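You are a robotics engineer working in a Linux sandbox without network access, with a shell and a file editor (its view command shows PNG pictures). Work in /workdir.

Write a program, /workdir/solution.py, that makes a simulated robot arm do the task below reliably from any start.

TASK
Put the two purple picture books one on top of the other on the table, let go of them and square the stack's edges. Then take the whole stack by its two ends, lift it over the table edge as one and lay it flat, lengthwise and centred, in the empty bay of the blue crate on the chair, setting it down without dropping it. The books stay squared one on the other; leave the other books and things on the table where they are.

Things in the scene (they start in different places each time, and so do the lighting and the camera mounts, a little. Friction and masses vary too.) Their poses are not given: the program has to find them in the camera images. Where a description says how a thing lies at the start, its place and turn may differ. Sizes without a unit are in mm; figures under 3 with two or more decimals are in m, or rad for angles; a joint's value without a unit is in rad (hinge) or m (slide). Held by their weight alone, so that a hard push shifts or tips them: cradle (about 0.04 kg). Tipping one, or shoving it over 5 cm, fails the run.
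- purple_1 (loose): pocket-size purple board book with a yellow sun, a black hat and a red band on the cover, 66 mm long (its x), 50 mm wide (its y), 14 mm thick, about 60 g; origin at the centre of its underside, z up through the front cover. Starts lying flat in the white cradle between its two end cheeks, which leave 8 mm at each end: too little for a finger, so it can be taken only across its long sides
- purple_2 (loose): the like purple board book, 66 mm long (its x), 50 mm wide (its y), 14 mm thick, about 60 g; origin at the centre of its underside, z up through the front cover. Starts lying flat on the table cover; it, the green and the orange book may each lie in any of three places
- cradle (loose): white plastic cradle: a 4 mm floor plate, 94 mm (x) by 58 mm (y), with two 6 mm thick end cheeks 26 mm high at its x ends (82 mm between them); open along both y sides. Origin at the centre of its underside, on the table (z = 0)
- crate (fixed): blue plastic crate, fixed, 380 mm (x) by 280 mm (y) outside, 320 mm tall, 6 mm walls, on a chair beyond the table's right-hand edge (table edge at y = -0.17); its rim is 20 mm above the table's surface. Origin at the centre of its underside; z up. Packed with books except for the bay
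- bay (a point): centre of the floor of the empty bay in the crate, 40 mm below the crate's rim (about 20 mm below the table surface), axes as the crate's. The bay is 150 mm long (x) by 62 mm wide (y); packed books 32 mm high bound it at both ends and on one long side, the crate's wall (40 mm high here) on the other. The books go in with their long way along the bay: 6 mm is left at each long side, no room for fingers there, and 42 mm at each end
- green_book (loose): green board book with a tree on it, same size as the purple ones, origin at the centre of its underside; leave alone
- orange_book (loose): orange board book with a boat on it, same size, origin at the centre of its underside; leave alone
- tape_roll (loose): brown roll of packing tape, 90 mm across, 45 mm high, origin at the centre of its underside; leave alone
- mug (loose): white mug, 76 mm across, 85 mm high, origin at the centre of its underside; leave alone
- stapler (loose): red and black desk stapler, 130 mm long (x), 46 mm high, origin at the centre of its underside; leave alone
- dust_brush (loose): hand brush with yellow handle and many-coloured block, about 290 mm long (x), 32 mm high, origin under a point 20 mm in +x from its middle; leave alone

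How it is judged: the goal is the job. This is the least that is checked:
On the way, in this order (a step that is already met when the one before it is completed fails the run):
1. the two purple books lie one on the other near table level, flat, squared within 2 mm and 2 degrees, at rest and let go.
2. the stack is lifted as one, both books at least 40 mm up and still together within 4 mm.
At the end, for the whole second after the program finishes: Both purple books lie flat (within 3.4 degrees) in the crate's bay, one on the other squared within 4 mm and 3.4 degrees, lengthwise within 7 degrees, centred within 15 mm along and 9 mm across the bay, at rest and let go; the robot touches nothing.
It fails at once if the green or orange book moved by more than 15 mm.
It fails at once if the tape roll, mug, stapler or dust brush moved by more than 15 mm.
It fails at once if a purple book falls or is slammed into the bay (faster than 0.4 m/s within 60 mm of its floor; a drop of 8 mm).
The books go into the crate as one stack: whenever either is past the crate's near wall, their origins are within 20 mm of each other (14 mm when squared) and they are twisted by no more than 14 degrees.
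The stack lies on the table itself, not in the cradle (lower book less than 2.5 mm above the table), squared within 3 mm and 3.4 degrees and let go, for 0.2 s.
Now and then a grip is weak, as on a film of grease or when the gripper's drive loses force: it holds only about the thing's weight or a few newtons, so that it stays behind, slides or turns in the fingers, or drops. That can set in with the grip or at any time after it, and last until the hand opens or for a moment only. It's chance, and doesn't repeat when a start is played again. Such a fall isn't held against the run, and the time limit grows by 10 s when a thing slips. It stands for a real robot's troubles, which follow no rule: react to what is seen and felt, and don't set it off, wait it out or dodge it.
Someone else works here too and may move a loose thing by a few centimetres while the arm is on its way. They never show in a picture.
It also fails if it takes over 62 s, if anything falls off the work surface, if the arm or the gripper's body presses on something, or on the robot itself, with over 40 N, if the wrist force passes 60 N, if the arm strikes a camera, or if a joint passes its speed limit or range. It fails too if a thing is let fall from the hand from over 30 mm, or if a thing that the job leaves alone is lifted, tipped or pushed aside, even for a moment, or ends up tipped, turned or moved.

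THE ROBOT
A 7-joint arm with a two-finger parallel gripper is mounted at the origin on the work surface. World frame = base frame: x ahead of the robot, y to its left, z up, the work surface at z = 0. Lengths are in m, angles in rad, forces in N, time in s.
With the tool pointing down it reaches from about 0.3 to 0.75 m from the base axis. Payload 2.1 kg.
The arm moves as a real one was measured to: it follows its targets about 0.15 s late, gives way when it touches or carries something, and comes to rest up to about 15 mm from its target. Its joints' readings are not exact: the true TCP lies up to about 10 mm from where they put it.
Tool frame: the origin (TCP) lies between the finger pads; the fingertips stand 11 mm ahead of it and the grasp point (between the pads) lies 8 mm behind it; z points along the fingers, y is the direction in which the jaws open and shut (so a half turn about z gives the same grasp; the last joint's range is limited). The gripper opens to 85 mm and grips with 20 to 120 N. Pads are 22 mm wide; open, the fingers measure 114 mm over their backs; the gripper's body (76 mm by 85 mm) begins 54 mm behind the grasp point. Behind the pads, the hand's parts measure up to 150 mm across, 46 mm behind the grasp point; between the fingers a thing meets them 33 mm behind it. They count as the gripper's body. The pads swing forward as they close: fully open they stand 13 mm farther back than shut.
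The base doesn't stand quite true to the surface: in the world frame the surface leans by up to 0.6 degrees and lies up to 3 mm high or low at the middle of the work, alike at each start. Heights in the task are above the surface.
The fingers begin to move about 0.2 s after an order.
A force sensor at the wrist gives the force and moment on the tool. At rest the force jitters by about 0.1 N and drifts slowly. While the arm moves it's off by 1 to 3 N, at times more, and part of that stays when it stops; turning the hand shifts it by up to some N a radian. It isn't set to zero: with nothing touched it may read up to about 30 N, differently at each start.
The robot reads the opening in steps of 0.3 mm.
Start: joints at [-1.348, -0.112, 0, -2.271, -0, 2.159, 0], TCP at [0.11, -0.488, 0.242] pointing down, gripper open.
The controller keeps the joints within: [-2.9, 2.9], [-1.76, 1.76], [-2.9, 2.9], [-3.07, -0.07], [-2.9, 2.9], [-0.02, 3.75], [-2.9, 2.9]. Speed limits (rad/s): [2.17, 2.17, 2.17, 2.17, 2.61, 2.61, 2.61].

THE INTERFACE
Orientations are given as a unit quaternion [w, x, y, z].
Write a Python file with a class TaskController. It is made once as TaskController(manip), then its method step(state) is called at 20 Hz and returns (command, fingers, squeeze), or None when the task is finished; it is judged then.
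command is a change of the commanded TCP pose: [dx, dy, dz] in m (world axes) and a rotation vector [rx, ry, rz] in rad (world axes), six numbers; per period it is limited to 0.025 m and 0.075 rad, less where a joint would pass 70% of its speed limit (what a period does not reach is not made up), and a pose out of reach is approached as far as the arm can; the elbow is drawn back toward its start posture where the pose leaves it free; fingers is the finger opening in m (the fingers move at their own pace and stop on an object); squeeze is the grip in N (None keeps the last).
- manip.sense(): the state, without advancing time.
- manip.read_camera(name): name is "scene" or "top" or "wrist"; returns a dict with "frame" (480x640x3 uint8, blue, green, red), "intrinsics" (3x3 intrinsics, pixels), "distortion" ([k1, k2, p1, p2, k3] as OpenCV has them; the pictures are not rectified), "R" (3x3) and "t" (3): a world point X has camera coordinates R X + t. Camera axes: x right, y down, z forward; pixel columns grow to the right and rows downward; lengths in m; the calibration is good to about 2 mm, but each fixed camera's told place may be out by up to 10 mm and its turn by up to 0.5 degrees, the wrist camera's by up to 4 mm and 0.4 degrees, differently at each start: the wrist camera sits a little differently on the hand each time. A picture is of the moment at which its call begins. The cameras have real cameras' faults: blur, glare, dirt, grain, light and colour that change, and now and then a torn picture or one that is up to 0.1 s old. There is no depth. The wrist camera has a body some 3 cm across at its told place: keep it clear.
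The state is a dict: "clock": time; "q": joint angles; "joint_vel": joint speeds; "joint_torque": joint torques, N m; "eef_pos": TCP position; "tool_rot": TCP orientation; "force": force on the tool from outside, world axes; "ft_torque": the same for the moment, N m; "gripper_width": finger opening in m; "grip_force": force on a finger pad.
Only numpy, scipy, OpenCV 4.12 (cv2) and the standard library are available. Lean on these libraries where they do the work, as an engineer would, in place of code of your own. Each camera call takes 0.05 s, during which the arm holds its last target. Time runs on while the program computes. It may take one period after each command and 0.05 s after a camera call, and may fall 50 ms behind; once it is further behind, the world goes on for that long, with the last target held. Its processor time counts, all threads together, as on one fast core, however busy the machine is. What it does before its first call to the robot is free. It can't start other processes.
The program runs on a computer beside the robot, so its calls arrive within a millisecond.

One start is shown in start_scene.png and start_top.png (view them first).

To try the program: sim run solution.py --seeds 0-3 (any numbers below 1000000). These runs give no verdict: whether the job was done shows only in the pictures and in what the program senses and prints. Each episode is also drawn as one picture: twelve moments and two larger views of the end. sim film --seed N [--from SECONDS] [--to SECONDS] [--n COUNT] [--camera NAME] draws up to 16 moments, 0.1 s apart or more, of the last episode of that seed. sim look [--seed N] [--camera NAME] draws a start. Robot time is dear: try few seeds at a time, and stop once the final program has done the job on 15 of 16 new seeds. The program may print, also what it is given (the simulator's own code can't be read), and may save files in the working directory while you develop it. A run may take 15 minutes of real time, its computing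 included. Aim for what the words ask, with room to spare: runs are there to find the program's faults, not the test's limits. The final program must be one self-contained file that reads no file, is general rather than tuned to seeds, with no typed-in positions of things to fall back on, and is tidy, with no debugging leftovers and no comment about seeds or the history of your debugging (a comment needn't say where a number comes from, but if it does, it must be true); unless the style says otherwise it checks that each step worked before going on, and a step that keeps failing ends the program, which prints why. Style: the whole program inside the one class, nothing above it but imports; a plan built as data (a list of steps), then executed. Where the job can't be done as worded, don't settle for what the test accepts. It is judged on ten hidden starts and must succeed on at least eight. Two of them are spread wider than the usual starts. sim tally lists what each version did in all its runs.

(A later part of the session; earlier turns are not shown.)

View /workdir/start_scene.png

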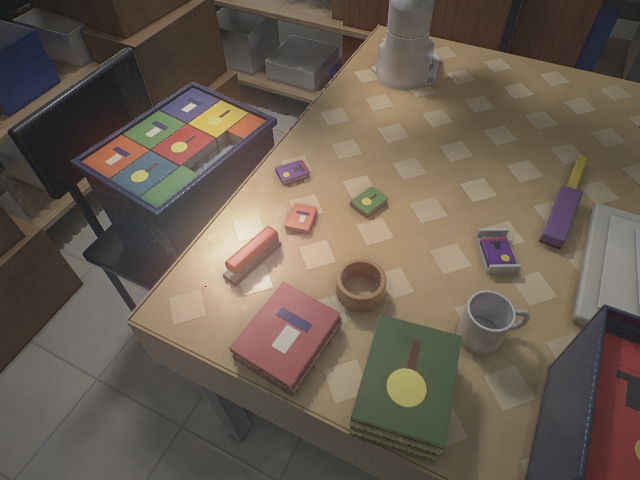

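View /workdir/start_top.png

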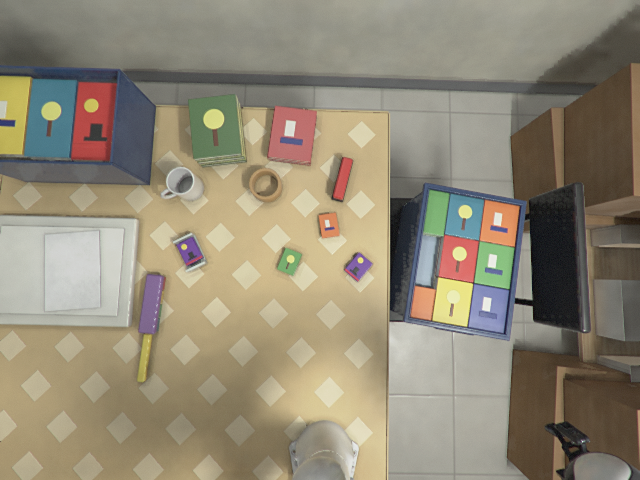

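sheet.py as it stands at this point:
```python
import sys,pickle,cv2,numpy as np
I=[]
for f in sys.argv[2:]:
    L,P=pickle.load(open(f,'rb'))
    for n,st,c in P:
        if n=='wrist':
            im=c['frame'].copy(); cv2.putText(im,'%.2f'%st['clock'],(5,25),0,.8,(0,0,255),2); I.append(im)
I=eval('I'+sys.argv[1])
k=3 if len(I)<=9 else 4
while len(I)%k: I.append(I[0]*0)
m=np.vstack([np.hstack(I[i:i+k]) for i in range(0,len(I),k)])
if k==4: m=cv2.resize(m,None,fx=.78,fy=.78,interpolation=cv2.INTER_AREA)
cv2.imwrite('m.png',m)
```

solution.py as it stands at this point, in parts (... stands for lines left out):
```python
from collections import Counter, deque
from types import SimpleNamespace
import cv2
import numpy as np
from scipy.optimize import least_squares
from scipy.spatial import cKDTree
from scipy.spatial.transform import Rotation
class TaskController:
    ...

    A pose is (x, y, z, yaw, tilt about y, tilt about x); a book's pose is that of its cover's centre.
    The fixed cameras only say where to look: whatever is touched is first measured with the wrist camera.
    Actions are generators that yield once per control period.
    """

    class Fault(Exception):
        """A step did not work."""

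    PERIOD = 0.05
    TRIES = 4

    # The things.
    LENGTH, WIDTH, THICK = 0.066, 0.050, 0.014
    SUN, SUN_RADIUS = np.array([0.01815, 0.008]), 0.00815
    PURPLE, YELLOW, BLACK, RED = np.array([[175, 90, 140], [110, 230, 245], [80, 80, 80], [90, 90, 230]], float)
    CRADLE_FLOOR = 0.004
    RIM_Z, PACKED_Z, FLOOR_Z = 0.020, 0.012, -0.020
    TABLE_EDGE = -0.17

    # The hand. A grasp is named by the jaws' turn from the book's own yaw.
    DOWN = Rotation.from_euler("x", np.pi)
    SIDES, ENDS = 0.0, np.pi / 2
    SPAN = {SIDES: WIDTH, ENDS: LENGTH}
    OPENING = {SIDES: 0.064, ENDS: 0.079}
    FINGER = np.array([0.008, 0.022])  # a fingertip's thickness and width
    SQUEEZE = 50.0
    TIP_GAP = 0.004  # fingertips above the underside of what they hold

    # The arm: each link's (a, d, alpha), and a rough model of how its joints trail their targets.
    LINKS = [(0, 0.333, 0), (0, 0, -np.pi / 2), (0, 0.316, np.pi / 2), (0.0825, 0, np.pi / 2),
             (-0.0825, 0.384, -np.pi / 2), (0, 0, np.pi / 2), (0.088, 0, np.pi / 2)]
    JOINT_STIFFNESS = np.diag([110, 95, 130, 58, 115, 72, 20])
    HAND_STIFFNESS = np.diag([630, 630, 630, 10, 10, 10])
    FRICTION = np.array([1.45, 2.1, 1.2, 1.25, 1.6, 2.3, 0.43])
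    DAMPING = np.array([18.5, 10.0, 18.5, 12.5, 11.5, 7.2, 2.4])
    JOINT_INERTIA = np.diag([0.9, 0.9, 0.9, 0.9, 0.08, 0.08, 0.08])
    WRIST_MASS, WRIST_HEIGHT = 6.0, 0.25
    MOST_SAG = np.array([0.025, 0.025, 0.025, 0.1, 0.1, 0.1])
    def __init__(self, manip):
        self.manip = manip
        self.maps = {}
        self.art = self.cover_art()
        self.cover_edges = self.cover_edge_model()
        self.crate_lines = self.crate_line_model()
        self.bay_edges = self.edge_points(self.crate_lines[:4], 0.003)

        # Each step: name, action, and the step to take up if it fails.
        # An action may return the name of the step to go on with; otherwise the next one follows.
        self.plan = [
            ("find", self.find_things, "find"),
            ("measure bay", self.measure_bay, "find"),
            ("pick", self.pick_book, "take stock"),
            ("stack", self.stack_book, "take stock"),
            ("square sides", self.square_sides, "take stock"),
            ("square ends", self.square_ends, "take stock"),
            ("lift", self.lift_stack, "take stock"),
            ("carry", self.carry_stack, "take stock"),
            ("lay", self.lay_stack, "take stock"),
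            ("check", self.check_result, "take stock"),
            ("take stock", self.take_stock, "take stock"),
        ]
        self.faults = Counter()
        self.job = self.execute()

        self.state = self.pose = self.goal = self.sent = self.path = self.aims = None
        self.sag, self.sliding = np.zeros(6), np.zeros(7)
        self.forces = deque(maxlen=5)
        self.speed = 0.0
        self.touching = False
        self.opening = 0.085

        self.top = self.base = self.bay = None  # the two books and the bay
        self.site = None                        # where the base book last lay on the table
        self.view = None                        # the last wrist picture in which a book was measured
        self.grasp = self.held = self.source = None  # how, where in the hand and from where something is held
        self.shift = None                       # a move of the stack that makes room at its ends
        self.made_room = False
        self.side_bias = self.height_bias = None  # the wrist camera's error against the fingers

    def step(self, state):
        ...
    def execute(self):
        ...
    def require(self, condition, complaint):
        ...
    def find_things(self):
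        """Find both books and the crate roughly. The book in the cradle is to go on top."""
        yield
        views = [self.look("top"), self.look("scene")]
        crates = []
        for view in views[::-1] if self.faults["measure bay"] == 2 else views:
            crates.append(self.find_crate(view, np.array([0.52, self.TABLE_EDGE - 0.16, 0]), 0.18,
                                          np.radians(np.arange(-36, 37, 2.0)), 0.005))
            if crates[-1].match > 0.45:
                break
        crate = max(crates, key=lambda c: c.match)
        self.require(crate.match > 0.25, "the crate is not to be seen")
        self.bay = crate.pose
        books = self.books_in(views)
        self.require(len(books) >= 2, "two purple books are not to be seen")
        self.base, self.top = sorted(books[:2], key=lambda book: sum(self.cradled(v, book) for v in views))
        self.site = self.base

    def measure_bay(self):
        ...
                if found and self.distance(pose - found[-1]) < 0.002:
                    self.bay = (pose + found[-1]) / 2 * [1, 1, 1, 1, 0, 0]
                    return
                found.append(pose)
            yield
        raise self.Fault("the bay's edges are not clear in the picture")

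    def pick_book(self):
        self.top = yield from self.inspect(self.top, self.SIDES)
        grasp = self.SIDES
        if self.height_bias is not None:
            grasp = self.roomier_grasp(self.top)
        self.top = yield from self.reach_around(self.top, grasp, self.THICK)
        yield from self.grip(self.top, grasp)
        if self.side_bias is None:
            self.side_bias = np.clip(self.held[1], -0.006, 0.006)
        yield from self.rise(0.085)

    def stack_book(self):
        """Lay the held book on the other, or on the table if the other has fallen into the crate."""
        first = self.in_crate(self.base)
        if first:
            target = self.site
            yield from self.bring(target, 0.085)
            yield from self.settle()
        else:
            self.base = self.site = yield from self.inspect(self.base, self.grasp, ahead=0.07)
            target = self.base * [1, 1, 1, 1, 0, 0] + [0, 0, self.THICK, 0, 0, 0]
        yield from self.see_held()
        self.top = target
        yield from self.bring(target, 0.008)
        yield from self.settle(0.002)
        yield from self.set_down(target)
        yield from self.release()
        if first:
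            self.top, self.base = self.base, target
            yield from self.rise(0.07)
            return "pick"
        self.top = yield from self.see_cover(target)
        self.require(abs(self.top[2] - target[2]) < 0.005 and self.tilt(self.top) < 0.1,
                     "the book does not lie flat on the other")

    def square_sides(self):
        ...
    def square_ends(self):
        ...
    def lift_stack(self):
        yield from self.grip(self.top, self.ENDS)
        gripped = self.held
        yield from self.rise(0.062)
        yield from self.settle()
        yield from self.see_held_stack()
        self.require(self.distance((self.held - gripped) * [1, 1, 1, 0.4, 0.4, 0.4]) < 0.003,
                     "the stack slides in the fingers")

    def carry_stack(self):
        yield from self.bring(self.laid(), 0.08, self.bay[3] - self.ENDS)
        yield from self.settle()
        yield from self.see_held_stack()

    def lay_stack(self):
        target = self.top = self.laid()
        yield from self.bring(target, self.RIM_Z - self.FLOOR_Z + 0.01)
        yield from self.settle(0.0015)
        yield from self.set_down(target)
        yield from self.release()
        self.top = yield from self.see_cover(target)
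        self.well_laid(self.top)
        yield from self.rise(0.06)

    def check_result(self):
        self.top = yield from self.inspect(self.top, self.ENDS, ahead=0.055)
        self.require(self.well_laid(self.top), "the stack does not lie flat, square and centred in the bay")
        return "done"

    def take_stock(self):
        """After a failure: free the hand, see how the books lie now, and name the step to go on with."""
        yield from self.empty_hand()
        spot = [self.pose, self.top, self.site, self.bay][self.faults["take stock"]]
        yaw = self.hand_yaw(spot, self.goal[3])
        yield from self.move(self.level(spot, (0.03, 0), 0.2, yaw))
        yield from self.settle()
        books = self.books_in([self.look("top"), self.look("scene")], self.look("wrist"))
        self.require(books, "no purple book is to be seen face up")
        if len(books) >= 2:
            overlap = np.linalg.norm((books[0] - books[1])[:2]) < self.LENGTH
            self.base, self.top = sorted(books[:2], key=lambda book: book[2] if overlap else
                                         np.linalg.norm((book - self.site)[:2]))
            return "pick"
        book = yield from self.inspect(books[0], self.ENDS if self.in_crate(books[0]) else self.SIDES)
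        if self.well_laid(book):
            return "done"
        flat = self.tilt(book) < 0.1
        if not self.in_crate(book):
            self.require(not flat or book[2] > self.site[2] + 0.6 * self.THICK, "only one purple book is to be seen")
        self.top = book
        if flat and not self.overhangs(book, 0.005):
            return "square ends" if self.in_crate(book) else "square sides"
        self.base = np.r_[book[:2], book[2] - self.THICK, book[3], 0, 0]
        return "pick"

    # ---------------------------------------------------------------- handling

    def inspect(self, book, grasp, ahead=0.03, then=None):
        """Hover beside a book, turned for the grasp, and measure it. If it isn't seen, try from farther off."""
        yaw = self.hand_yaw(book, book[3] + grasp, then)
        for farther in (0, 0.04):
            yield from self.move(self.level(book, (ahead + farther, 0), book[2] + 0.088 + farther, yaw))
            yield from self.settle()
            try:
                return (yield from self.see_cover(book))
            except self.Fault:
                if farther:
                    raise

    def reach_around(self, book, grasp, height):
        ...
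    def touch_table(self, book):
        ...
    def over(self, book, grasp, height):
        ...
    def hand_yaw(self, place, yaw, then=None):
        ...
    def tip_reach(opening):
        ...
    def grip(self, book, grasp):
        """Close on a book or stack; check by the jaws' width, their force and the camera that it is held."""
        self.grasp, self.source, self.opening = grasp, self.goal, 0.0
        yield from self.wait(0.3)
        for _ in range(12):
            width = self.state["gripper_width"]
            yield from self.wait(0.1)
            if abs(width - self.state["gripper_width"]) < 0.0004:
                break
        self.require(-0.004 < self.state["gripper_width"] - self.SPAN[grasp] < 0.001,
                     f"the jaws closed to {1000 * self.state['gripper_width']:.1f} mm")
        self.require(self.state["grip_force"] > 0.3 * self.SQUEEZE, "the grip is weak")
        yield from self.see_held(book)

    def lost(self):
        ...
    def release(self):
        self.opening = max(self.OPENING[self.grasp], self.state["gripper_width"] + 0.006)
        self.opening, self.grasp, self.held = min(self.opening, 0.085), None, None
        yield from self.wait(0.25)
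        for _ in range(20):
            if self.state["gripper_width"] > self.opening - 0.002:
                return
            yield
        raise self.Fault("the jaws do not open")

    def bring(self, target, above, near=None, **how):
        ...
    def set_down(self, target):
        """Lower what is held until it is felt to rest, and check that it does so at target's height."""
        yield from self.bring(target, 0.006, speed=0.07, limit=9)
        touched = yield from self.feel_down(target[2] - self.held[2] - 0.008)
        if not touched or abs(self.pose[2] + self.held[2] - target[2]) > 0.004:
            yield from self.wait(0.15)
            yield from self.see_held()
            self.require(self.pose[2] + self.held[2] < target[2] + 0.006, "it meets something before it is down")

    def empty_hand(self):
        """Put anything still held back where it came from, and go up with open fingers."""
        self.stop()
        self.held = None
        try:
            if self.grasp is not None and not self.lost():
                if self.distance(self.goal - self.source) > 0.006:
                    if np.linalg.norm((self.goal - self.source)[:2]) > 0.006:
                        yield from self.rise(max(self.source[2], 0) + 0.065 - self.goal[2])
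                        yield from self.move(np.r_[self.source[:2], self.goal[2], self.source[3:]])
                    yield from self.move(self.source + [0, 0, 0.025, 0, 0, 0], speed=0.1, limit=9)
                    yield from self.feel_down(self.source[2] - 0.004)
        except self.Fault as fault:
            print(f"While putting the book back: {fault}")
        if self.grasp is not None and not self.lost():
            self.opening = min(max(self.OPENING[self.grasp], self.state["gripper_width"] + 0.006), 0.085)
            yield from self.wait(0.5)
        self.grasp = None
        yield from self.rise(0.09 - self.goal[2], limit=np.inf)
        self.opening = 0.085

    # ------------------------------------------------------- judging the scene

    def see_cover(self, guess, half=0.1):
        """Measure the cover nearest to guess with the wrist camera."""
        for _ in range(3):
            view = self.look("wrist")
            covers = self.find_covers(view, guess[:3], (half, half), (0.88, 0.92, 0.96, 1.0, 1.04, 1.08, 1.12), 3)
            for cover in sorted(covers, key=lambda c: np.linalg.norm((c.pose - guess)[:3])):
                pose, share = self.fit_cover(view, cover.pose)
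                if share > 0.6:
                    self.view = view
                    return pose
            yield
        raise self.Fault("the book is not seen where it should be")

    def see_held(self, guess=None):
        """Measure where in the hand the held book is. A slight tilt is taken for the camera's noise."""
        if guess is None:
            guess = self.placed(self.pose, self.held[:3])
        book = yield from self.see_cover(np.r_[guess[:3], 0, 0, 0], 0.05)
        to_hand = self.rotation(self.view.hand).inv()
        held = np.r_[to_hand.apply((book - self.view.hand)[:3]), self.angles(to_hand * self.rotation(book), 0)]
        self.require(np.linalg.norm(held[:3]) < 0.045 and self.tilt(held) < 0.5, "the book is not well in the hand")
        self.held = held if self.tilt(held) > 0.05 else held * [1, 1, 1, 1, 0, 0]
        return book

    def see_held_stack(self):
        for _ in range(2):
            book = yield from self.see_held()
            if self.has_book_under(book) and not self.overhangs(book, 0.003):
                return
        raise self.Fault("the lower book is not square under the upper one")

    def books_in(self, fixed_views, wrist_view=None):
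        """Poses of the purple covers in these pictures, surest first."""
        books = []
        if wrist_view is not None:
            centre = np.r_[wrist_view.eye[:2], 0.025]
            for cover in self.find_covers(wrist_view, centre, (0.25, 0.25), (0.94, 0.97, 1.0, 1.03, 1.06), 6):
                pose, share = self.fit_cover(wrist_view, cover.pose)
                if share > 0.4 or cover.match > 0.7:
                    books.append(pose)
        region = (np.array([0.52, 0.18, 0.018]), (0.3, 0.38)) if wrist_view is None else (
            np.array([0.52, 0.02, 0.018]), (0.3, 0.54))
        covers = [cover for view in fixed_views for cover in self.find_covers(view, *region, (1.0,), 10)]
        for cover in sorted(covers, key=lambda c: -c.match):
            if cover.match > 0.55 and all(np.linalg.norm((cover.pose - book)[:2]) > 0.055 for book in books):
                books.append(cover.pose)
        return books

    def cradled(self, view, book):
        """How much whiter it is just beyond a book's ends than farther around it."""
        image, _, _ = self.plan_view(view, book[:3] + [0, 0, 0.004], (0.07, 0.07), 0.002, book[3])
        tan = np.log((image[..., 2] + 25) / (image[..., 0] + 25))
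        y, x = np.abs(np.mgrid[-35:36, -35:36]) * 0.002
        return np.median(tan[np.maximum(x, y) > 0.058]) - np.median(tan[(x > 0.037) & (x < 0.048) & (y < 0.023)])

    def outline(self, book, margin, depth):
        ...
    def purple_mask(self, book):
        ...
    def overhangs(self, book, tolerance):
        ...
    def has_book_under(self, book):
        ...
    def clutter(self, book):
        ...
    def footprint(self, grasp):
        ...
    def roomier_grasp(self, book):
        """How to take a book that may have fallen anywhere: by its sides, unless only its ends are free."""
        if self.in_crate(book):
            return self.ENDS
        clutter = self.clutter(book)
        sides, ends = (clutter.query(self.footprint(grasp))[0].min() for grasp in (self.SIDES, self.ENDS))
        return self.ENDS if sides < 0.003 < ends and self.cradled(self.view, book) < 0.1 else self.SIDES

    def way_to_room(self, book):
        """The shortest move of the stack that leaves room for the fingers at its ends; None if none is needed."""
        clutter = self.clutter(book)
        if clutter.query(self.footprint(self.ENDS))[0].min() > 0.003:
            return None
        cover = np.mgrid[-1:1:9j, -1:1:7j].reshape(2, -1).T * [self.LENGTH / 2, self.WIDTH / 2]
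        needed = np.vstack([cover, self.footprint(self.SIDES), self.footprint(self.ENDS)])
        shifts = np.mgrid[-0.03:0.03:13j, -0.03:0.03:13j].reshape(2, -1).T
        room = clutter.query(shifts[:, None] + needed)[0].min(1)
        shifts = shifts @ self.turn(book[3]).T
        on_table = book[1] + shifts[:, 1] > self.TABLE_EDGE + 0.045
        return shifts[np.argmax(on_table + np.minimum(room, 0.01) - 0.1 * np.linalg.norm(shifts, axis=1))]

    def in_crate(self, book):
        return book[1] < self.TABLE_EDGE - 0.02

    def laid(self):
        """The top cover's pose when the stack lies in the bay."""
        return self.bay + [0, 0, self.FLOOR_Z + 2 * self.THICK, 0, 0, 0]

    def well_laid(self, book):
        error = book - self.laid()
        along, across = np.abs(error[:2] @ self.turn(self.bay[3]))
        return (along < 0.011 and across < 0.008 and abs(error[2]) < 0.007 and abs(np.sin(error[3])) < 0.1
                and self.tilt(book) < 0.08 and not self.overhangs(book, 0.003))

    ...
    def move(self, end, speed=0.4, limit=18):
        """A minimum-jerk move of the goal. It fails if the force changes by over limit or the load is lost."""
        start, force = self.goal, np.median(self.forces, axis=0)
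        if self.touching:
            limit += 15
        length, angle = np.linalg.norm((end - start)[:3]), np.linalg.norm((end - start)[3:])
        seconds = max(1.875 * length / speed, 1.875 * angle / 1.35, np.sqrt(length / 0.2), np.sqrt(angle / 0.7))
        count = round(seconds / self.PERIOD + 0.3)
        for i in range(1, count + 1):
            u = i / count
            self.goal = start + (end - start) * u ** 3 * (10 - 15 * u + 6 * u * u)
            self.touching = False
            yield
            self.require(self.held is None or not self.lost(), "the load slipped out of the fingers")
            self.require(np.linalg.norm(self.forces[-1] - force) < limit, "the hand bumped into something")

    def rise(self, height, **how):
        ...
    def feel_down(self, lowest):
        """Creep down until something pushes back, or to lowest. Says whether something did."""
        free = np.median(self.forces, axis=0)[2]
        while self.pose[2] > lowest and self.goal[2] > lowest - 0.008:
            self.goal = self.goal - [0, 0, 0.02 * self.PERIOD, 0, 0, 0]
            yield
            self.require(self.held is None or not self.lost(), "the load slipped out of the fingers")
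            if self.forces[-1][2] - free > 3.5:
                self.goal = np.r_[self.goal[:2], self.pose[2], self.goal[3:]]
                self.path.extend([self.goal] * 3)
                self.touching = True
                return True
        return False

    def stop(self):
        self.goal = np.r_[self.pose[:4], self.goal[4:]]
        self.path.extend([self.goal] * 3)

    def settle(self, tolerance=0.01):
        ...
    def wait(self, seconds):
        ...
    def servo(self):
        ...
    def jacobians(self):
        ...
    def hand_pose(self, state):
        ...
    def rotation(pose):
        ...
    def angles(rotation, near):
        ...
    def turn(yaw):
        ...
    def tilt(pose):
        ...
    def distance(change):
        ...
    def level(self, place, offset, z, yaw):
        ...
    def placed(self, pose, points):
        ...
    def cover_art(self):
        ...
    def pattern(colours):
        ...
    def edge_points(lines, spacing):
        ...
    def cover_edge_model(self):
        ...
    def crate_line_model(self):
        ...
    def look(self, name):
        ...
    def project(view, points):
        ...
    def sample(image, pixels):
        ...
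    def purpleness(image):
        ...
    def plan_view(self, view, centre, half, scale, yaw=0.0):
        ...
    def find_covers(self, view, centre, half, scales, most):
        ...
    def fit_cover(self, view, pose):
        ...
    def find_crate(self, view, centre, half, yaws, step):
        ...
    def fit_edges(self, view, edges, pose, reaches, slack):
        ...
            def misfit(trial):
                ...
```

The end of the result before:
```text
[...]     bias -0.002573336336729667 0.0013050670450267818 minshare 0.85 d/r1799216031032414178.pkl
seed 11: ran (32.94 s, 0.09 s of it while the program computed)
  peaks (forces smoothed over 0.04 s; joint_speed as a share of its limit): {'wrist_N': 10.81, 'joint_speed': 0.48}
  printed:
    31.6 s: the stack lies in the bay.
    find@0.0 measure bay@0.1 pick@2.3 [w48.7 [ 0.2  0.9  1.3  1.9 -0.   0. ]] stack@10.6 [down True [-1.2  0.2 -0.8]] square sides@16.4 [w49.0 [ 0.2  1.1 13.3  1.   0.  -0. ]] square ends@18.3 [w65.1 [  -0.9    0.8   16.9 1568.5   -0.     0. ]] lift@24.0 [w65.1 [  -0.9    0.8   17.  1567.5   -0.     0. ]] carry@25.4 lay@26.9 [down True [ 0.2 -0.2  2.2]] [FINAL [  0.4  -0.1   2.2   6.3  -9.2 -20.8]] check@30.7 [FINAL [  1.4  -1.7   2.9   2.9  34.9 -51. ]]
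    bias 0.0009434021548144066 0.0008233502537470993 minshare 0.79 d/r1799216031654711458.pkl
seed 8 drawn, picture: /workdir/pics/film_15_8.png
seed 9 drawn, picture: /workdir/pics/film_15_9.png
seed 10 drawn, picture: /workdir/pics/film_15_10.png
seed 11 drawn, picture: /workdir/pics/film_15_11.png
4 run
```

```bash
cd /workdir; python3 - <<'E'
s=open('solution.py').read()
def rep(a,b,n=1):
    global s
    assert s.count(a)==n,(s.count(a),a); s=s.replace(a,b)
def between(a,b,new):
    global s
    i=s.index(a);j=s.index(b,i);s=s[:i]+new+s[j:]
rep('''        """A step did not work."""
''','''        """A step did not work."""

    class Bump(Fault):
        """The hand, or what it holds, met something."""
''')
rep("FINGER = np.array([0.008, 0.022])  # a fingertip's thickness and width","FINGER = np.array([0.0145, 0.022])  # a finger's thickness and width")
rep('''    TIP_GAP = 0.004  # fingertips above the underside of what they hold
''','''    TIP_GAP = 0.004   # fingertips above the underside of what they hold
    BAY_TRIM = 0.002  # aimed by the camera alone, the stack lands about this far from the middle, away from the wall
    REACH = 0.74
''')
rep('''self.measure_bay, "find"),''','''self.measure_bay, "measure bay"),''')
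rep('''self.lay_stack, "take stock"),''','''self.lay_stack, "aim again"),''')
rep('''            ("take stock", self.take_stock''','''            ("aim again", self.aim_again, "take stock"),
            ("take stock", self.take_stock''')
rep('''        self.site = None   ''','''        self.crates = []                        # the fixed cameras' ideas of where the bay is, best first
        self.site = None   ''')
between('        crates = []\n','    def pick_book','''        crates = [self.find_crate(view, np.array([0.52, self.TABLE_EDGE - 0.16, 0]), 0.18,
                                  np.radians(np.arange(-36, 37, 2.0)), 0.005) for view in views]
        self.crates = [crate.pose for crate in sorted(crates, key=lambda c: -c.match) if crate.match > 0.3]
        self.require(self.crates, "the crate is not to be seen")
        books = self.books_in(views)
        self.require(len(books) >= 2, "two purple books are not to be seen")
        self.base, self.top = (book.pose for book in sorted(books[:2], key=lambda b: np.mean(b.cradled)))
        self.site = self.base

    def measure_bay(self):
        """Measure the bay from above, with the hand turned as it will be when it lays the stack there."""
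        tries = self.faults["measure bay"]
        guess = self.crates[tries % len(self.crates)] if self.bay is None else self.bay
        yield from self.hover(guess, (0.072, 0.019), 0.13 - 0.015 * tries, guess[3] - self.ENDS)
        found = []
        for _ in range(4):
            view = self.look("wrist")
            rough = self.find_crate(view, guess, 0.045, guess[3] + np.radians(np.arange(-4, 5, 1.0)), 0.003)
            pose, share = self.fit_edges(view, self.bay_edges, rough.pose, (0.009, 0.006, 0.003),
                                         (0.02, 0.02, 0.02, 0.1, 0.001, 0.001))
            if share > 0.6 - 0.05 * tries and abs(pose[2]) < 0.025:
                if found and self.distance(pose - found[-1]) < 0.002:
                    self.bay = (pose + found[-1]) / 2 * [1, 1, 1, 1, 0, 0]
                    return
                found.append(pose)
            yield
        raise self.Fault("the bay's edges are not clear in the picture")

''')
rep('''        self.top = yield from self.inspect(self.top, self.SIDES)
        grasp = self.SIDES
        if self.height_bias is not None:
''','''        grasp = self.ENDS if self.in_crate(self.top) else self.SIDES
        self.top = yield from self.inspect(self.top, grasp)
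        if self.height_bias is not None and grasp == self.SIDES:
''')
rep('''        if self.in_crate(book):
            return self.ENDS
        clutter''','''        clutter''')
rep("sides < 0.003 < ends","sides < 0.002 < ends")
rep(".min() > 0.003:\n            return None",".min() > 0.002:\n            return None")
rep('''                     "the book does not lie flat on the other")
''','''                     "the book does not lie flat on the other")
        self.require(not self.overhangs(self.top, 0.005), "the book lies too far off the other to be squared")
''')
rep('''        yield from self.see_held_stack()
        self.require(self.distance''','''        yield from self.see_held_stack()
        self.require(self.state["grip_force"] > self.FIRM, "the grip has gone weak")
        self.require(self.distance''')
rep("> 0.3 * self.SQUEEZE","> self.FIRM")
rep("    SQUEEZE = 50.0\n","    SQUEEZE, FIRM = 50.0, 15.0\n")
between('    def lay_stack','    def take_stock','''    def lay_stack(self):
        target = self.top = self.laid() + np.r_[self.turn(self.bay[3]) @ [0, self.BAY_TRIM], 0, 0, 0, 0]
        yield from self.bring(target, self.RIM_Z - self.FLOOR_Z + 0.01)
        yield from self.settle(0.0015)
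        yield from self.set_down(target)
        yield from self.release()

    def check_result(self):
        """Look at the stack from close by, which shows a tilt best, and again once the hand is clear of it."""
        self.top = yield from self.see_cover(self.top)
        self.require(self.well_laid(self.top, 0.055), "the stack does not lie flat, square and centred in the bay")
        yield from self.rise(0.06)
        self.top = yield from self.inspect(self.top, self.ENDS)
        self.require(self.well_laid(self.top), "the stack was disturbed as the hand left it")
        return "done"

    def aim_again(self):
        """The stack did not go into the bay: if it is still held, lift it and measure the bay anew."""
        if self.grasp is None or self.lost():
            return "take stock"
        self.stop()
        yield from self.rise(0.07 - self.goal[2], limit=np.inf)
        yield from self.measure_bay()
        return "carry"

''')
rep('''        yaw = self.hand_yaw(spot, self.goal[3])
        yield from self.move(self.level(spot, (0.03, 0), 0.2, yaw))
        yield from self.settle()
        books = self.books_in([self.look("top"), self.look("scene")], self.look("wrist"))
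''','''        yield from self.hover(spot, (0.03, 0), 0.2, self.hand_yaw(spot, self.goal[3]))
        books = [book.pose for book in self.books_in([self.look("top"), self.look("scene")], self.look("wrist"))]
''')
rep('''            yield from self.move(self.level(book, (ahead + farther, 0), book[2] + 0.088 + farther, yaw))
            yield from self.settle()
''','''            yield from self.hover(book, (ahead + farther, 0), book[2] + 0.088 + farther, yaw)
''')
rep('''    def inspect(self''','''    def hover(self, place, offset, z, yaw):
        """Come to rest at a viewpoint; one that is out of reach is traded for a higher one."""
        goal = self.level(place, offset, z, yaw)
        radius = np.linalg.norm(goal[:2])
        excess = max(radius - self.REACH, 0)
        goal[:3] += excess * np.r_[-goal[:2] / radius, 2.0]
        yield from self.move(goal)
        yield from self.settle()

    def inspect(self''')
between('''        yield from self.bring(target, 0.006''','''        if not touched or''','''        try:
            yield from self.bring(target, 0.006, speed=0.07, limit=9)
            touched = yield from self.feel_down(target[2] - self.held[2] - 0.008)
        except self.Bump:
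            self.stop()
            touched = False
''')
between('    def empty_hand','    # ------------------------------------------------------- judging','''    def empty_hand(self):
        """Put anything still held back where it came from, and go up with open fingers."""
        self.stop()
        if self.grasp is not None and not self.lost():
            try:
                yield from self.put_back()
                yield from self.release()
            except self.Fault as fault:
                print(f"While putting the load back: {fault}")
                self.stop()
        self.grasp = self.held = None
        yield from self.rise(0.09 - self.goal[2], limit=np.inf)
        self.opening = 0.085

    def put_back(self):
        if self.distance(self.goal - self.source) < 0.006:
            return
        if np.linalg.norm((self.goal - self.source)[:2]) > 0.006:
            yield from self.rise(max(self.source[2], 0) + 0.065 - self.goal[2], limit=np.inf)
            yield from self.move(np.r_[self.source[:2], self.goal[2], self.source[3:]])
        try:
            yield from self.move(self.source + [0, 0, 0.02, 0, 0, 0], speed=0.08, limit=9)
            yield from self.feel_down(self.source[2] - 0.004)
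        except self.Bump:
            self.stop()

''')
rep('''        self.opening = max(self.OPENING[self.grasp], self.state["gripper_width"] + 0.006)
        self.opening, self.grasp, self.held = min(self.opening, 0.085), None, None
''','''        self.opening = np.clip(self.state["gripper_width"] + 0.006, self.OPENING[self.grasp], 0.085)
        self.grasp = self.held = None
''')
between('    def see_cover','            for cover in sorted(covers, key=lambda c: np','''    def see_cover(self, guess, within=0.08):
        """Measure the cover nearest to guess with the wrist camera."""
        for _ in range(3):
            view = self.look("wrist")
            covers = self.find_covers(view, guess[:3], [within + 0.03] * 2, np.linspace(0.88, 1.12, 7), 4)
''')
rep('''                if share > 0.6:
                    self.view''','''                if share > 0.6 and np.linalg.norm((pose - guess)[:2]) < within:
                    self.view''')
rep("np.r_[guess[:3], 0, 0, 0], 0.05)","np.r_[guess[:3], 0, 0, 0], 0.035)")
between('    def books_in','    def cradled','''    def books_in(self, fixed_views, wrist_view=None):
        """The purple covers in these pictures, surest first, each with every fixed camera's sign of a cradle."""
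        books = []
        if wrist_view is not None:
            centre = np.r_[wrist_view.eye[:2], 0.025]
            for cover in self.find_covers(wrist_view, centre, (0.25, 0.25), np.linspace(0.94, 1.06, 5), 6):
                pose, share = self.fit_cover(wrist_view, cover.pose)
                if share > 0.4 or cover.match > 0.7:
                    books.append(SimpleNamespace(pose=pose, cradled=[]))
        sightings = [(cover, view) for view in fixed_views
                     for cover in self.find_covers(view, np.array([0.52, 0.02, 0.018]), (0.3, 0.54), (1.0,), 14)]
        for cover, view in sorted(sightings, key=lambda sighting: -sighting[0].match):
            if cover.match > 0.55:
                same = [book for book in books if np.linalg.norm((cover.pose - book.pose)[:2]) < 0.055]
                if not same:
                    books.append(SimpleNamespace(pose=cover.pose, cradled=[]))
                (same or books)[-1].cradled.append(self.cradled(view, cover.pose))
        return books

''')
rep("def well_laid(self, book):","def well_laid(self, book, most_tilt=0.1):")
rep("self.tilt(book) < 0.08 and","self.tilt(book) < most_tilt and")
rep('''            self.require(np.linalg.norm(self.forces[-1] - force) < limit, "the hand bumped into something")
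''','''            if np.linalg.norm(self.forces[-1] - force) > limit:
                raise self.Bump("the hand bumped into something")
''')
rep('''                self.goal = np.r_[self.goal[:2], self.pose[2], self.goal[3:]]
                self.path.extend([self.goal] * 3)
                self.touching''','''                self.stop()
                self.touching''')
rep('''        self.goal = np.r_[self.pose[:4], self.goal[4:]]
''','''        """Halt the goal, no lower than the hand is."""
        self.goal = np.r_[self.goal[:2], max(self.goal[2], self.pose[2]), self.goal[3:]]
''')
rep("        yield from self.bring(self.laid(), 0.08,","        yield from self.bring(self.laid(), 0.08,")
open('solution.py','w').write(s)
w=open('wrap.txt').read()
w=w.replace("def well_laid(s, b):","def well_laid(s, b, *a):").replace("super().well_laid(b)","super().well_laid(b, *a)")
open('wrap.txt','w').write(w)
E
cat > inj.txt <<'E'

Logged = TaskController
class TaskController(Logged):
    t0 = None; fired = False
    def step(s, st):
        r = super().step(st)
        if r is None: return r
        if s.now == STEP and s.held is not None and s.t0 is None: s.t0 = st['clock']
        if s.t0 is not None and DELAY <= st['clock'] - s.t0 < DELAY + DUR and s.grasp is not None:
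            if not s.fired: s.ev.append('<<drop %.1f>>' % st['clock']); s.fired = True
            return r[0], s.SPAN[s.grasp] + GAP, r[2]
        return r
E
cat > gi.sh <<'E'
# seed step delay dur gap
(cat solution.py wrap.txt; echo "STEP='$2';DELAY=$3;DUR=$4;GAP=$5"; cat inj.txt) > dev_$1.py; sim run dev_$1.py --seeds $1
E
mv d/r* old/; sh gi.sh 12 stack 0.5 0.3 0.002; sh gi.sh 13 carry 0.1 0.3 0.002;  sh gi.sh 14 lay 0 0.3 0.002
```

```text
seed 12: ran (40.48 s, 0.33 s of it while the program computed)
  peaks (forces smoothed over 0.04 s; joint_speed as a share of its limit): {'wrist_N': 11.67, 'joint_speed': 0.52}
  printed:
    11.4 s: step 'stack' failed: the load slipped out of the fingers
    39.1 s: the stack lies in the bay.
    find@0.0 measure bay@0.1 pick@2.6 [w48.7 [ 0.6  0.2  3.9 -5.1 -0.   0. ]] stack@10.3 <<drop 10.8>> take stock@11.4 pick@12.6 [w48.7 [ 0.2 -0.3  4.5 -9.7 -0.   0. ]] stack@17.4 [down True [ 0.6 -0.3 -2.4]] square sides@22.1 [w49.0 [ 1.  -0.2 16.1  1.1 -0.   0. ]] square ends@24.1 [w65.1 [   -2.1    -0.2    21.  -1570.3    -0.     -0. ]] lift@30.0 [w65.1 [   -4.5    -0.2    21.1 -1569.4    -0.     -0. ]] carry@31.9 lay@34.5 [down True [ 0.2 -0.   3.2]] check@37.6 [FINAL [  0.3   2.4   3.2 -10.3  -5.  -25.4]] [FINAL [ 0.6  1.   3.4 -8.2  9.7 -9. ]]
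    bias 0.0001656636913019434 -0.0025659486892903333 minshare 0.75 d/r1799216243590808730.pkl
seed 12 drawn, picture: /workdir/pics/film_16_12.png
1 run
seed 13: ran (47.28 s, 0.28 s of it while the program computed)
  peaks (forces smoothed over 0.04 s; joint_speed as a share of its limit): {'wrist_N': 10.67, 'joint_speed': 0.71}; upsets: ['purple_2 was moved 32 mm at 3.8 s']
  printed:
    26.1 s: step 'carry' failed: the load slipped out of the fingers
    45.9 s: the stack lies in the bay.
    find@0.0 measure bay@0.1 pick@2.8 [w48.4 [ 0.7  2.1  2.5  4.2 -0.   0. ]] stack@11.1 [down True [ 0.5 -0.3 -2. ]] square sides@15.5 [w49.2 [ 1.5  2.1 18.2 -0.5  0.  -0. ]] square ends@18.0 [w65.1 [  -2.     1.9   20.6 1563.6   -0.    -0. ]] lift@23.9 [w65.1 [  -3.9    1.9   20.7 1568.3   -0.    -0. ]] carry@25.4 <<drop 25.5>> take stock@26.1 [FINAL [   3.   213.2   21.2 1160.6  -28.5   -0.4]] square sides@29.1 [w49.2 [  -0.3    1.7   15.8 3133.6    0.     0. ]] square ends@32.5 [w65.1 [  -3.3    1.9   21.  1563.7   -0.    -0. ]] lift@38.0 [w65.1 [  -6.     1.8   20.8 1573.7   -0.    -0. ]] carry@39.4 lay@41.2 [down True [ 0.3 -0.1  2.3]] check@44.5 [FINAL [  0.6   1.9   2.1   4.2 -13.2 -10.1]] [FINAL [  1.5   0.8   1.7   3.2 -14.7 -18.6]]
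    bias 0.0020660618539225266 -0.0021719336502101184 minshare 0.80 d/r1799216301019686456.pkl
seed 13 drawn, picture: /workdir/pics/film_17_13.png
1 run
seed 14: stopped at 62.00 s: out of time (62.0 s, 0.33 s of it while the program computed)
  peaks (forces smoothed over 0.04 s; joint_speed as a share of its limit): {'wrist_N': 12.34, 'joint_speed': 0.51}
  printed:
    29.3 s: step 'lay' failed: the load slipped out of the fingers
    find@0.0 measure bay@0.1 pick@2.8 [w48.4 [-1.6  1.1  0.   3.4 -0.  -0. ]] stack@11.2 [down True [ 0.1 -0.  -2. ]] square sides@16.2 [w49.0 [ 1.2  0.9 14.6  5.7 -0.   0. ]] square ends@18.3 [w65.1 [   -2.3     1.     20.3 -1567.8    -0.     -0. ]] lift@23.9 [w65.1 [   -4.7     1.     20.3 -1564.8    -0.     -0. ]] carry@25.8 lay@27.8 <<drop 27.8>> aim again@29.3 take stock@29.3 [FINAL [ 17.3   4.2   1.  -66.3  24.6 -74.7]] pick@32.4 [w64.5 [    0.5     1.      7.7 -1572.7    -0.     -0. ]] stack@36.1 [down True [-0.7 -0.4  0.2]] pick@41.4 [w64.2 [   -1.5     0.9     4.7 -1565.6    -0.      0. ]] stack@46.5 [down True [-0.7 -0.4  1. ]] square sides@50.9 [w49.0 [ 0.9  0.8 15.6  1.2 -0.   0. ]] square ends@57.2
    bias 0.0010922519220482848 -0.0014293170313988196 minshare 0.83 d/r1799216376731686820.pkl
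seed 14 drawn, picture: /workdir/pics/film_18_14.png
1 run
```

```bash
cd /workdir; python3 sheet.py '[13:29]' d/r1799216376731686820.pkl; python3 -c "
import pickle,numpy as np
np.set_printoptions(precision=1,suppress=True,linewidth=200)
L,P=pickle.load(open('d/r1799216301019686456.pkl','rb'))
for st,p,g,sag,o,se,n in L:
  if 36.4<st['clock']<39.3: print('%.2f'%st['clock'],'%.1f'%(p[2]*1000),(p-g)*1000,(se-g)*1000,st['force'],'%.1f %.1f'%(st['gripper_width']*1000,st['grip_force']))
"
```

View /workdir/m.png

```text
36.42 21.8 [-0.1  0.2  5.8 -4.  -1.1  0.5] [  9.6  -2.5  -3.4  16.2 -18.1   2.4] [-2.  24.6  7. ] 78.9 0.0
36.48 18.9 [ 0.2  0.3  3.8 -3.8 -1.5  0.6] [  9.2  -2.4  -2.9  16.6 -17.    2.5] [-2.1 24.6  6.5] 78.9 0.0
36.52 16.5 [ 0.4  0.4  1.9 -3.7 -1.7  0.9] [  8.8  -2.4  -2.7  16.9 -15.7   2.7] [-1.9 24.3  5.9] 78.9 0.0
36.58 14.9 [ 0.5  0.5  0.3 -3.8 -1.6  1.2] [  7.5  -2.4  -2.   17.4 -10.1   2.7] [-2.3 24.6  6.6] 78.9 0.0
36.62 13.9 [ 0.5  0.4 -0.6 -3.9 -1.3  1.2] [ 5.1 -2.2  0.1 18.  -2.5  2.4] [-2.3 24.4  6.7] 78.9 0.0
36.67 13.6 [ 0.4  0.2 -1.  -4.  -0.8  1. ] [ 3.  -2.1  3.  18.8  2.5  1.7] [-2.2 24.4  6.9] 78.9 0.0
36.73 13.6 [ 0.5  0.1 -0.9 -4.1 -1.   0.6] [ 1.  -1.9  4.8 19.4  8.2  1.6] [-2.7 24.2  6.8] 78.9 0.0
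36.77 13.8 [ 0.8 -0.1 -0.7 -4.  -1.5  0. ] [-0.8 -1.7  5.3 20.  14.6  1.8] [-2.2 24.5  7.2] 78.9 0.0
36.83 14.0 [ 1.2 -0.1 -0.5 -3.8 -2.  -0.5] [-2.1 -1.5  5.4 20.5 15.1  1.9] [-2.3 24.4  6.9] 78.9 0.0
36.88 14.2 [ 1.5 -0.1 -0.3 -3.4 -2.5 -1.1] [-2.3 -1.5  5.4 20.8 15.4  2. ] [-2.  24.4  6.7] 78.9 0.0
36.92 14.5 [ 1.6 -0.1 -0.1 -2.9 -2.8 -1.7] [-2.4 -1.5  5.4 21.1 15.7  2.2] [-2.2 24.6  6.8] 78.9 0.0
36.98 14.7 [ 1.7 -0.1  0.2 -2.3 -2.8 -2.4] [-2.6 -1.5  5.4 21.3 16.   2.5] [-2.6 24.4  7.2] 73.4 0.2
37.02 15.0 [ 1.7 -0.3  0.5 -1.8 -2.9 -3.2] [-2.8 -1.4  5.3 21.5 16.3  2.9] [-2.9 24.9  8.1] 66.2 1.2
37.08 16.5 [ 2.1 -0.5  2.  -1.2 -3.7 -3.9] [-2.  -1.4  3.4 21.5 12.   3.5] [-2.8 24.   7. ] 65.1 56.3
37.12 17.0 [ 1.8 -0.5  2.4 -0.7 -2.4 -4.2] [ 0.  -1.5  0.1 21.3 -1.1  3.9] [-2.  24.3  6.4] 65.1 56.3
37.17 16.7 [ 1.2 -0.4  2.1 -0.2 -0.8 -4. ] [  1.9  -1.6  -2.7  21.1 -13.1   4.3] [-2.5 24.4  6.1] 65.1 56.3
37.23 16.1 [ 0.3 -0.3  1.5 -0.   0.8 -3.7] [  2.3  -1.6  -4.5  21.  -12.2   5.1] [-2.4 24.4  6. ] 65.1 56.3
37.33 15.3 [-0.7 -0.2  0.8  0.3  2.2 -2.8] [  3.2  -1.7  -5.1  20.9 -12.    5.5] [-3.1 24.5 11.4] 65.1 57.1
37.38 15.3 [-0.7 -0.2  0.8  0.3  2.2 -2.4] [  3.7  -1.8  -5.1  20.8 -12.1   5.8] [-3.  24.5 12.2] 65.1 57.1
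37.42 15.3 [-0.7 -0.2  0.8  0.3  2.2 -2.1] [  4.2  -1.8  -5.2  20.8 -12.2   6. ] [-3.1 24.5 12.6] 65.1 57.2
37.48 15.3 [-0.7 -0.2  0.8  0.2  2.2 -1.8] [  4.6  -1.8  -5.3  20.7 -12.4   6.2] [-3.  24.5 13.1] 65.1 57.2
37.52 14.8 [-1.1 -0.1  0.2  0.1  3.2 -1. ] [  5.3  -1.9  -5.3  20.7 -12.6   6.3] [-2.4 24.5  7.2] 70.8 0.0
37.58 13.7 [-1.7 -0.  -0.8 -0.   4.7 -0.1] [  5.8  -2.   -4.6  20.7 -13.3   6.1] [-2.7 25.   7.3] 77.5 0.0
37.62 12.8 [-2.   0.  -1.8 -0.1  5.5  0.6] [  6.   -2.   -2.5  20.8 -15.1   5.4] [-2.6 24.4  7. ] 78.9 0.0
37.67 12.1 [-2.   0.1 -2.4 -0.2  5.5  1. ] [  5.9  -2.    0.7  20.9 -17.4   4.5] [-2.2 24.3  6.9] 78.9 0.0
37.73 11.9 [-1.9  0.  -2.6 -0.2  4.8  1.2] [  5.9  -2.    2.5  21.  -18.4   3.9] [-2.4 24.4  6.3] 78.9 0.0
37.77 12.1 [-1.4 -0.  -2.5 -0.2  3.2  1. ] [  5.4  -2.    3.2  21.1 -13.6   4.1] [-2.3 24.5  6.5] 78.9 0.0
37.83 12.5 [-0.6 -0.1 -2.  -0.2  1.2  0.8] [ 4.3 -1.9  4.2 21.2 -4.   4.6] [-2.9 24.1  7. ] 78.9 0.0
37.88 13.1 [ 0.4 -0.1 -1.5  0.  -0.7  0.5] [ 2.2 -1.7  5.1 21.4  6.2  5.2] [-2.8 24.4  7.3] 78.9 0.0
37.92 13.7 [ 1.3 -0.1 -0.9  0.1 -2.3  0.2] [-0.5 -1.3  5.8 21.5 13.6  5.6] [-2.7 24.5  6.9] 78.9 0.0
37.98 14.2 [ 2.2 -0.2 -0.3  0.1 -3.9 -0.3] [-2.4 -1.1  5.7 21.6 13.6  5.5] [-2.3 24.8  6.9] 78.9 0.0
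38.08 15.0 [ 2.9 -0.3  0.5  0.4 -5.1 -1.1] [-2.7 -1.1  5.7 21.5 14.2  5.7] [-2.5 24.1  7.2] 78.9 0.0
38.12 15.2 [ 2.8 -0.3  0.7  0.5 -4.7 -1.3] [-3.  -1.   5.6 21.4 14.7  5.9] [-2.6 24.3  7. ] 78.9 0.0
38.17 15.3 [ 2.6 -0.2  0.7  0.5 -4.  -1.5] [-3.3 -1.   5.5 21.4 15.1  6.1] [-2.2 24.4  6.9] 78.9 0.0
38.23 15.2 [ 2.4 -0.2  0.7  0.7 -3.2 -1.5] [-3.3 -1.   5.2 21.3 13.2  6.1] [-2.3 24.3  7. ] 78.9 0.0
38.27 15.2 [ 2.2 -0.2  0.6  0.6 -2.4 -1.5] [-3.  -1.   4.8 21.2  8.7  6. ] [-2.3 24.3  6.9] 73.4 0.0
38.33 15.1 [ 2.  -0.3  0.6  0.6 -1.8 -1.5] [-2.4 -1.   4.2 21.1  2.3  5.7] [-2.5 23.9  7.3] 66.2 0.2
38.38 16.6 [ 2.4 -0.3  2.1  0.5 -3.2 -1.5] [-1.3 -1.1  2.5 20.9 -7.6  5.4] [-2.  24.1  6.3] 65.1 58.3
38.42 16.9 [ 2.1 -0.2  2.4  0.4 -3.2 -1.3] [ -0.   -1.2  -0.1  20.7 -15.1   5.3] [-2.1 23.8  6.6] 65.1 58.3
38.48 16.1 [ 0.9 -0.   1.6  0.3 -1.1 -0.7] [  0.3  -1.3  -1.6  20.6 -14.2   5.7] [-2.1 24.3  6.3] 65.1 58.3
38.52 15.4 [-0.3  0.1  0.5  0.3  0.5 -0.3] [-2.7 -1.   5.1 20.9 -0.3  5.9] [-1.7 24.4  6.9] 65.1 58.5
38.62 15.3 [-0.4  0.2 -2.   0.3  0.5  0.1] [-5.3 -0.8 13.5 21.3 13.3  6.8] [-2.7 24.6 12.5] 65.1 59.2
38.67 15.4 [-0.4  0.1 -7.1  0.2  0.4  0. ] [-6.7 -0.6 18.9 21.4 14.3  7.2] [-1.9 24.4  9.4] 65.1 58.9
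38.73 15.7 [ -0.3   0.1 -14.7   0.4  -0.1  -0.1] [-8.2  0.2 20.9 21.2 17.9 10.8] [-2.4 24.3  5.3] 65.1 58.4
38.77 17.1 [  0.1  -0.1 -23.1   0.4  -1.   -0.4] [-9.5  0.7 20.  19.9 22.5 16.4] [-2.1 24.1  4.9] 65.1 58.4
38.83 21.2 [  0.6  -0.3 -29.6   0.4  -1.4  -0.7] [-10.3  -0.3  16.5  17.7  27.1  19.4] [-1.7 23.4  3.9] 65.1 58.4
38.88 28.4 [  1.   -0.6 -32.2   0.2  -1.   -0.6] [-10.4  -0.7  11.3  16.8  30.6  20.7] [-2.3 23.6  3.8] 65.1 58.4
38.92 38.2 [  1.1  -0.7 -30.3  -0.6   0.5   0.5] [-9.7 -0.3  5.5 17.5 32.1 20.3] [-0.6 24.2  4.2] 65.1 58.4
38.98 49.3 [  0.9  -0.8 -24.4  -1.7   2.9   2.2] [-8.5  0.5  0.6 19.9 31.5 16.2] [-2.  24.   5.3] 65.1 58.4
39.02 60.2 [  0.2  -1.  -15.9  -2.7   5.8   3.6] [-7.3 -0.2 -2.  20.4 28.  11.5] [-0.9 24.4  7.1] 65.1 58.4
39.08 69.1 [-0.7 -1.  -7.5 -3.1  8.4  4.5] [-6.  -0.3 -0.5 20.7 21.6 10.5] [-1.5 24.2  7.3] 65.1 58.4
39.12 74.9 [-1.6 -0.9 -1.7 -2.6 10.2  4.1] [ -0.6  -0.8   1.8  20.9 -18.    5.9] [-1.9 23.7  8.1] 65.1 58.4
39.17 77.2 [-2.3 -0.4  0.7 -1.8 10.6  3.8] [  0.4  -0.8   1.7  21.1 -19.2   5.7] [-3.  24.5  7.8] 65.1 58.4
39.23 77.1 [-3.   0.2  0.5 -0.9 11.6  3.9] [  1.4  -1.   -0.2  21.1 -18.9   5.8] [-1.7 24.4  6.6] 65.1 58.4
39.27 76.1 [-3.6  0.9 -0.4  0.1 11.1  3.9] [  3.5  -1.3  -1.5  21.  -18.3   5.9] [-2.3 24.3  6. ] 65.1 58.4
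```

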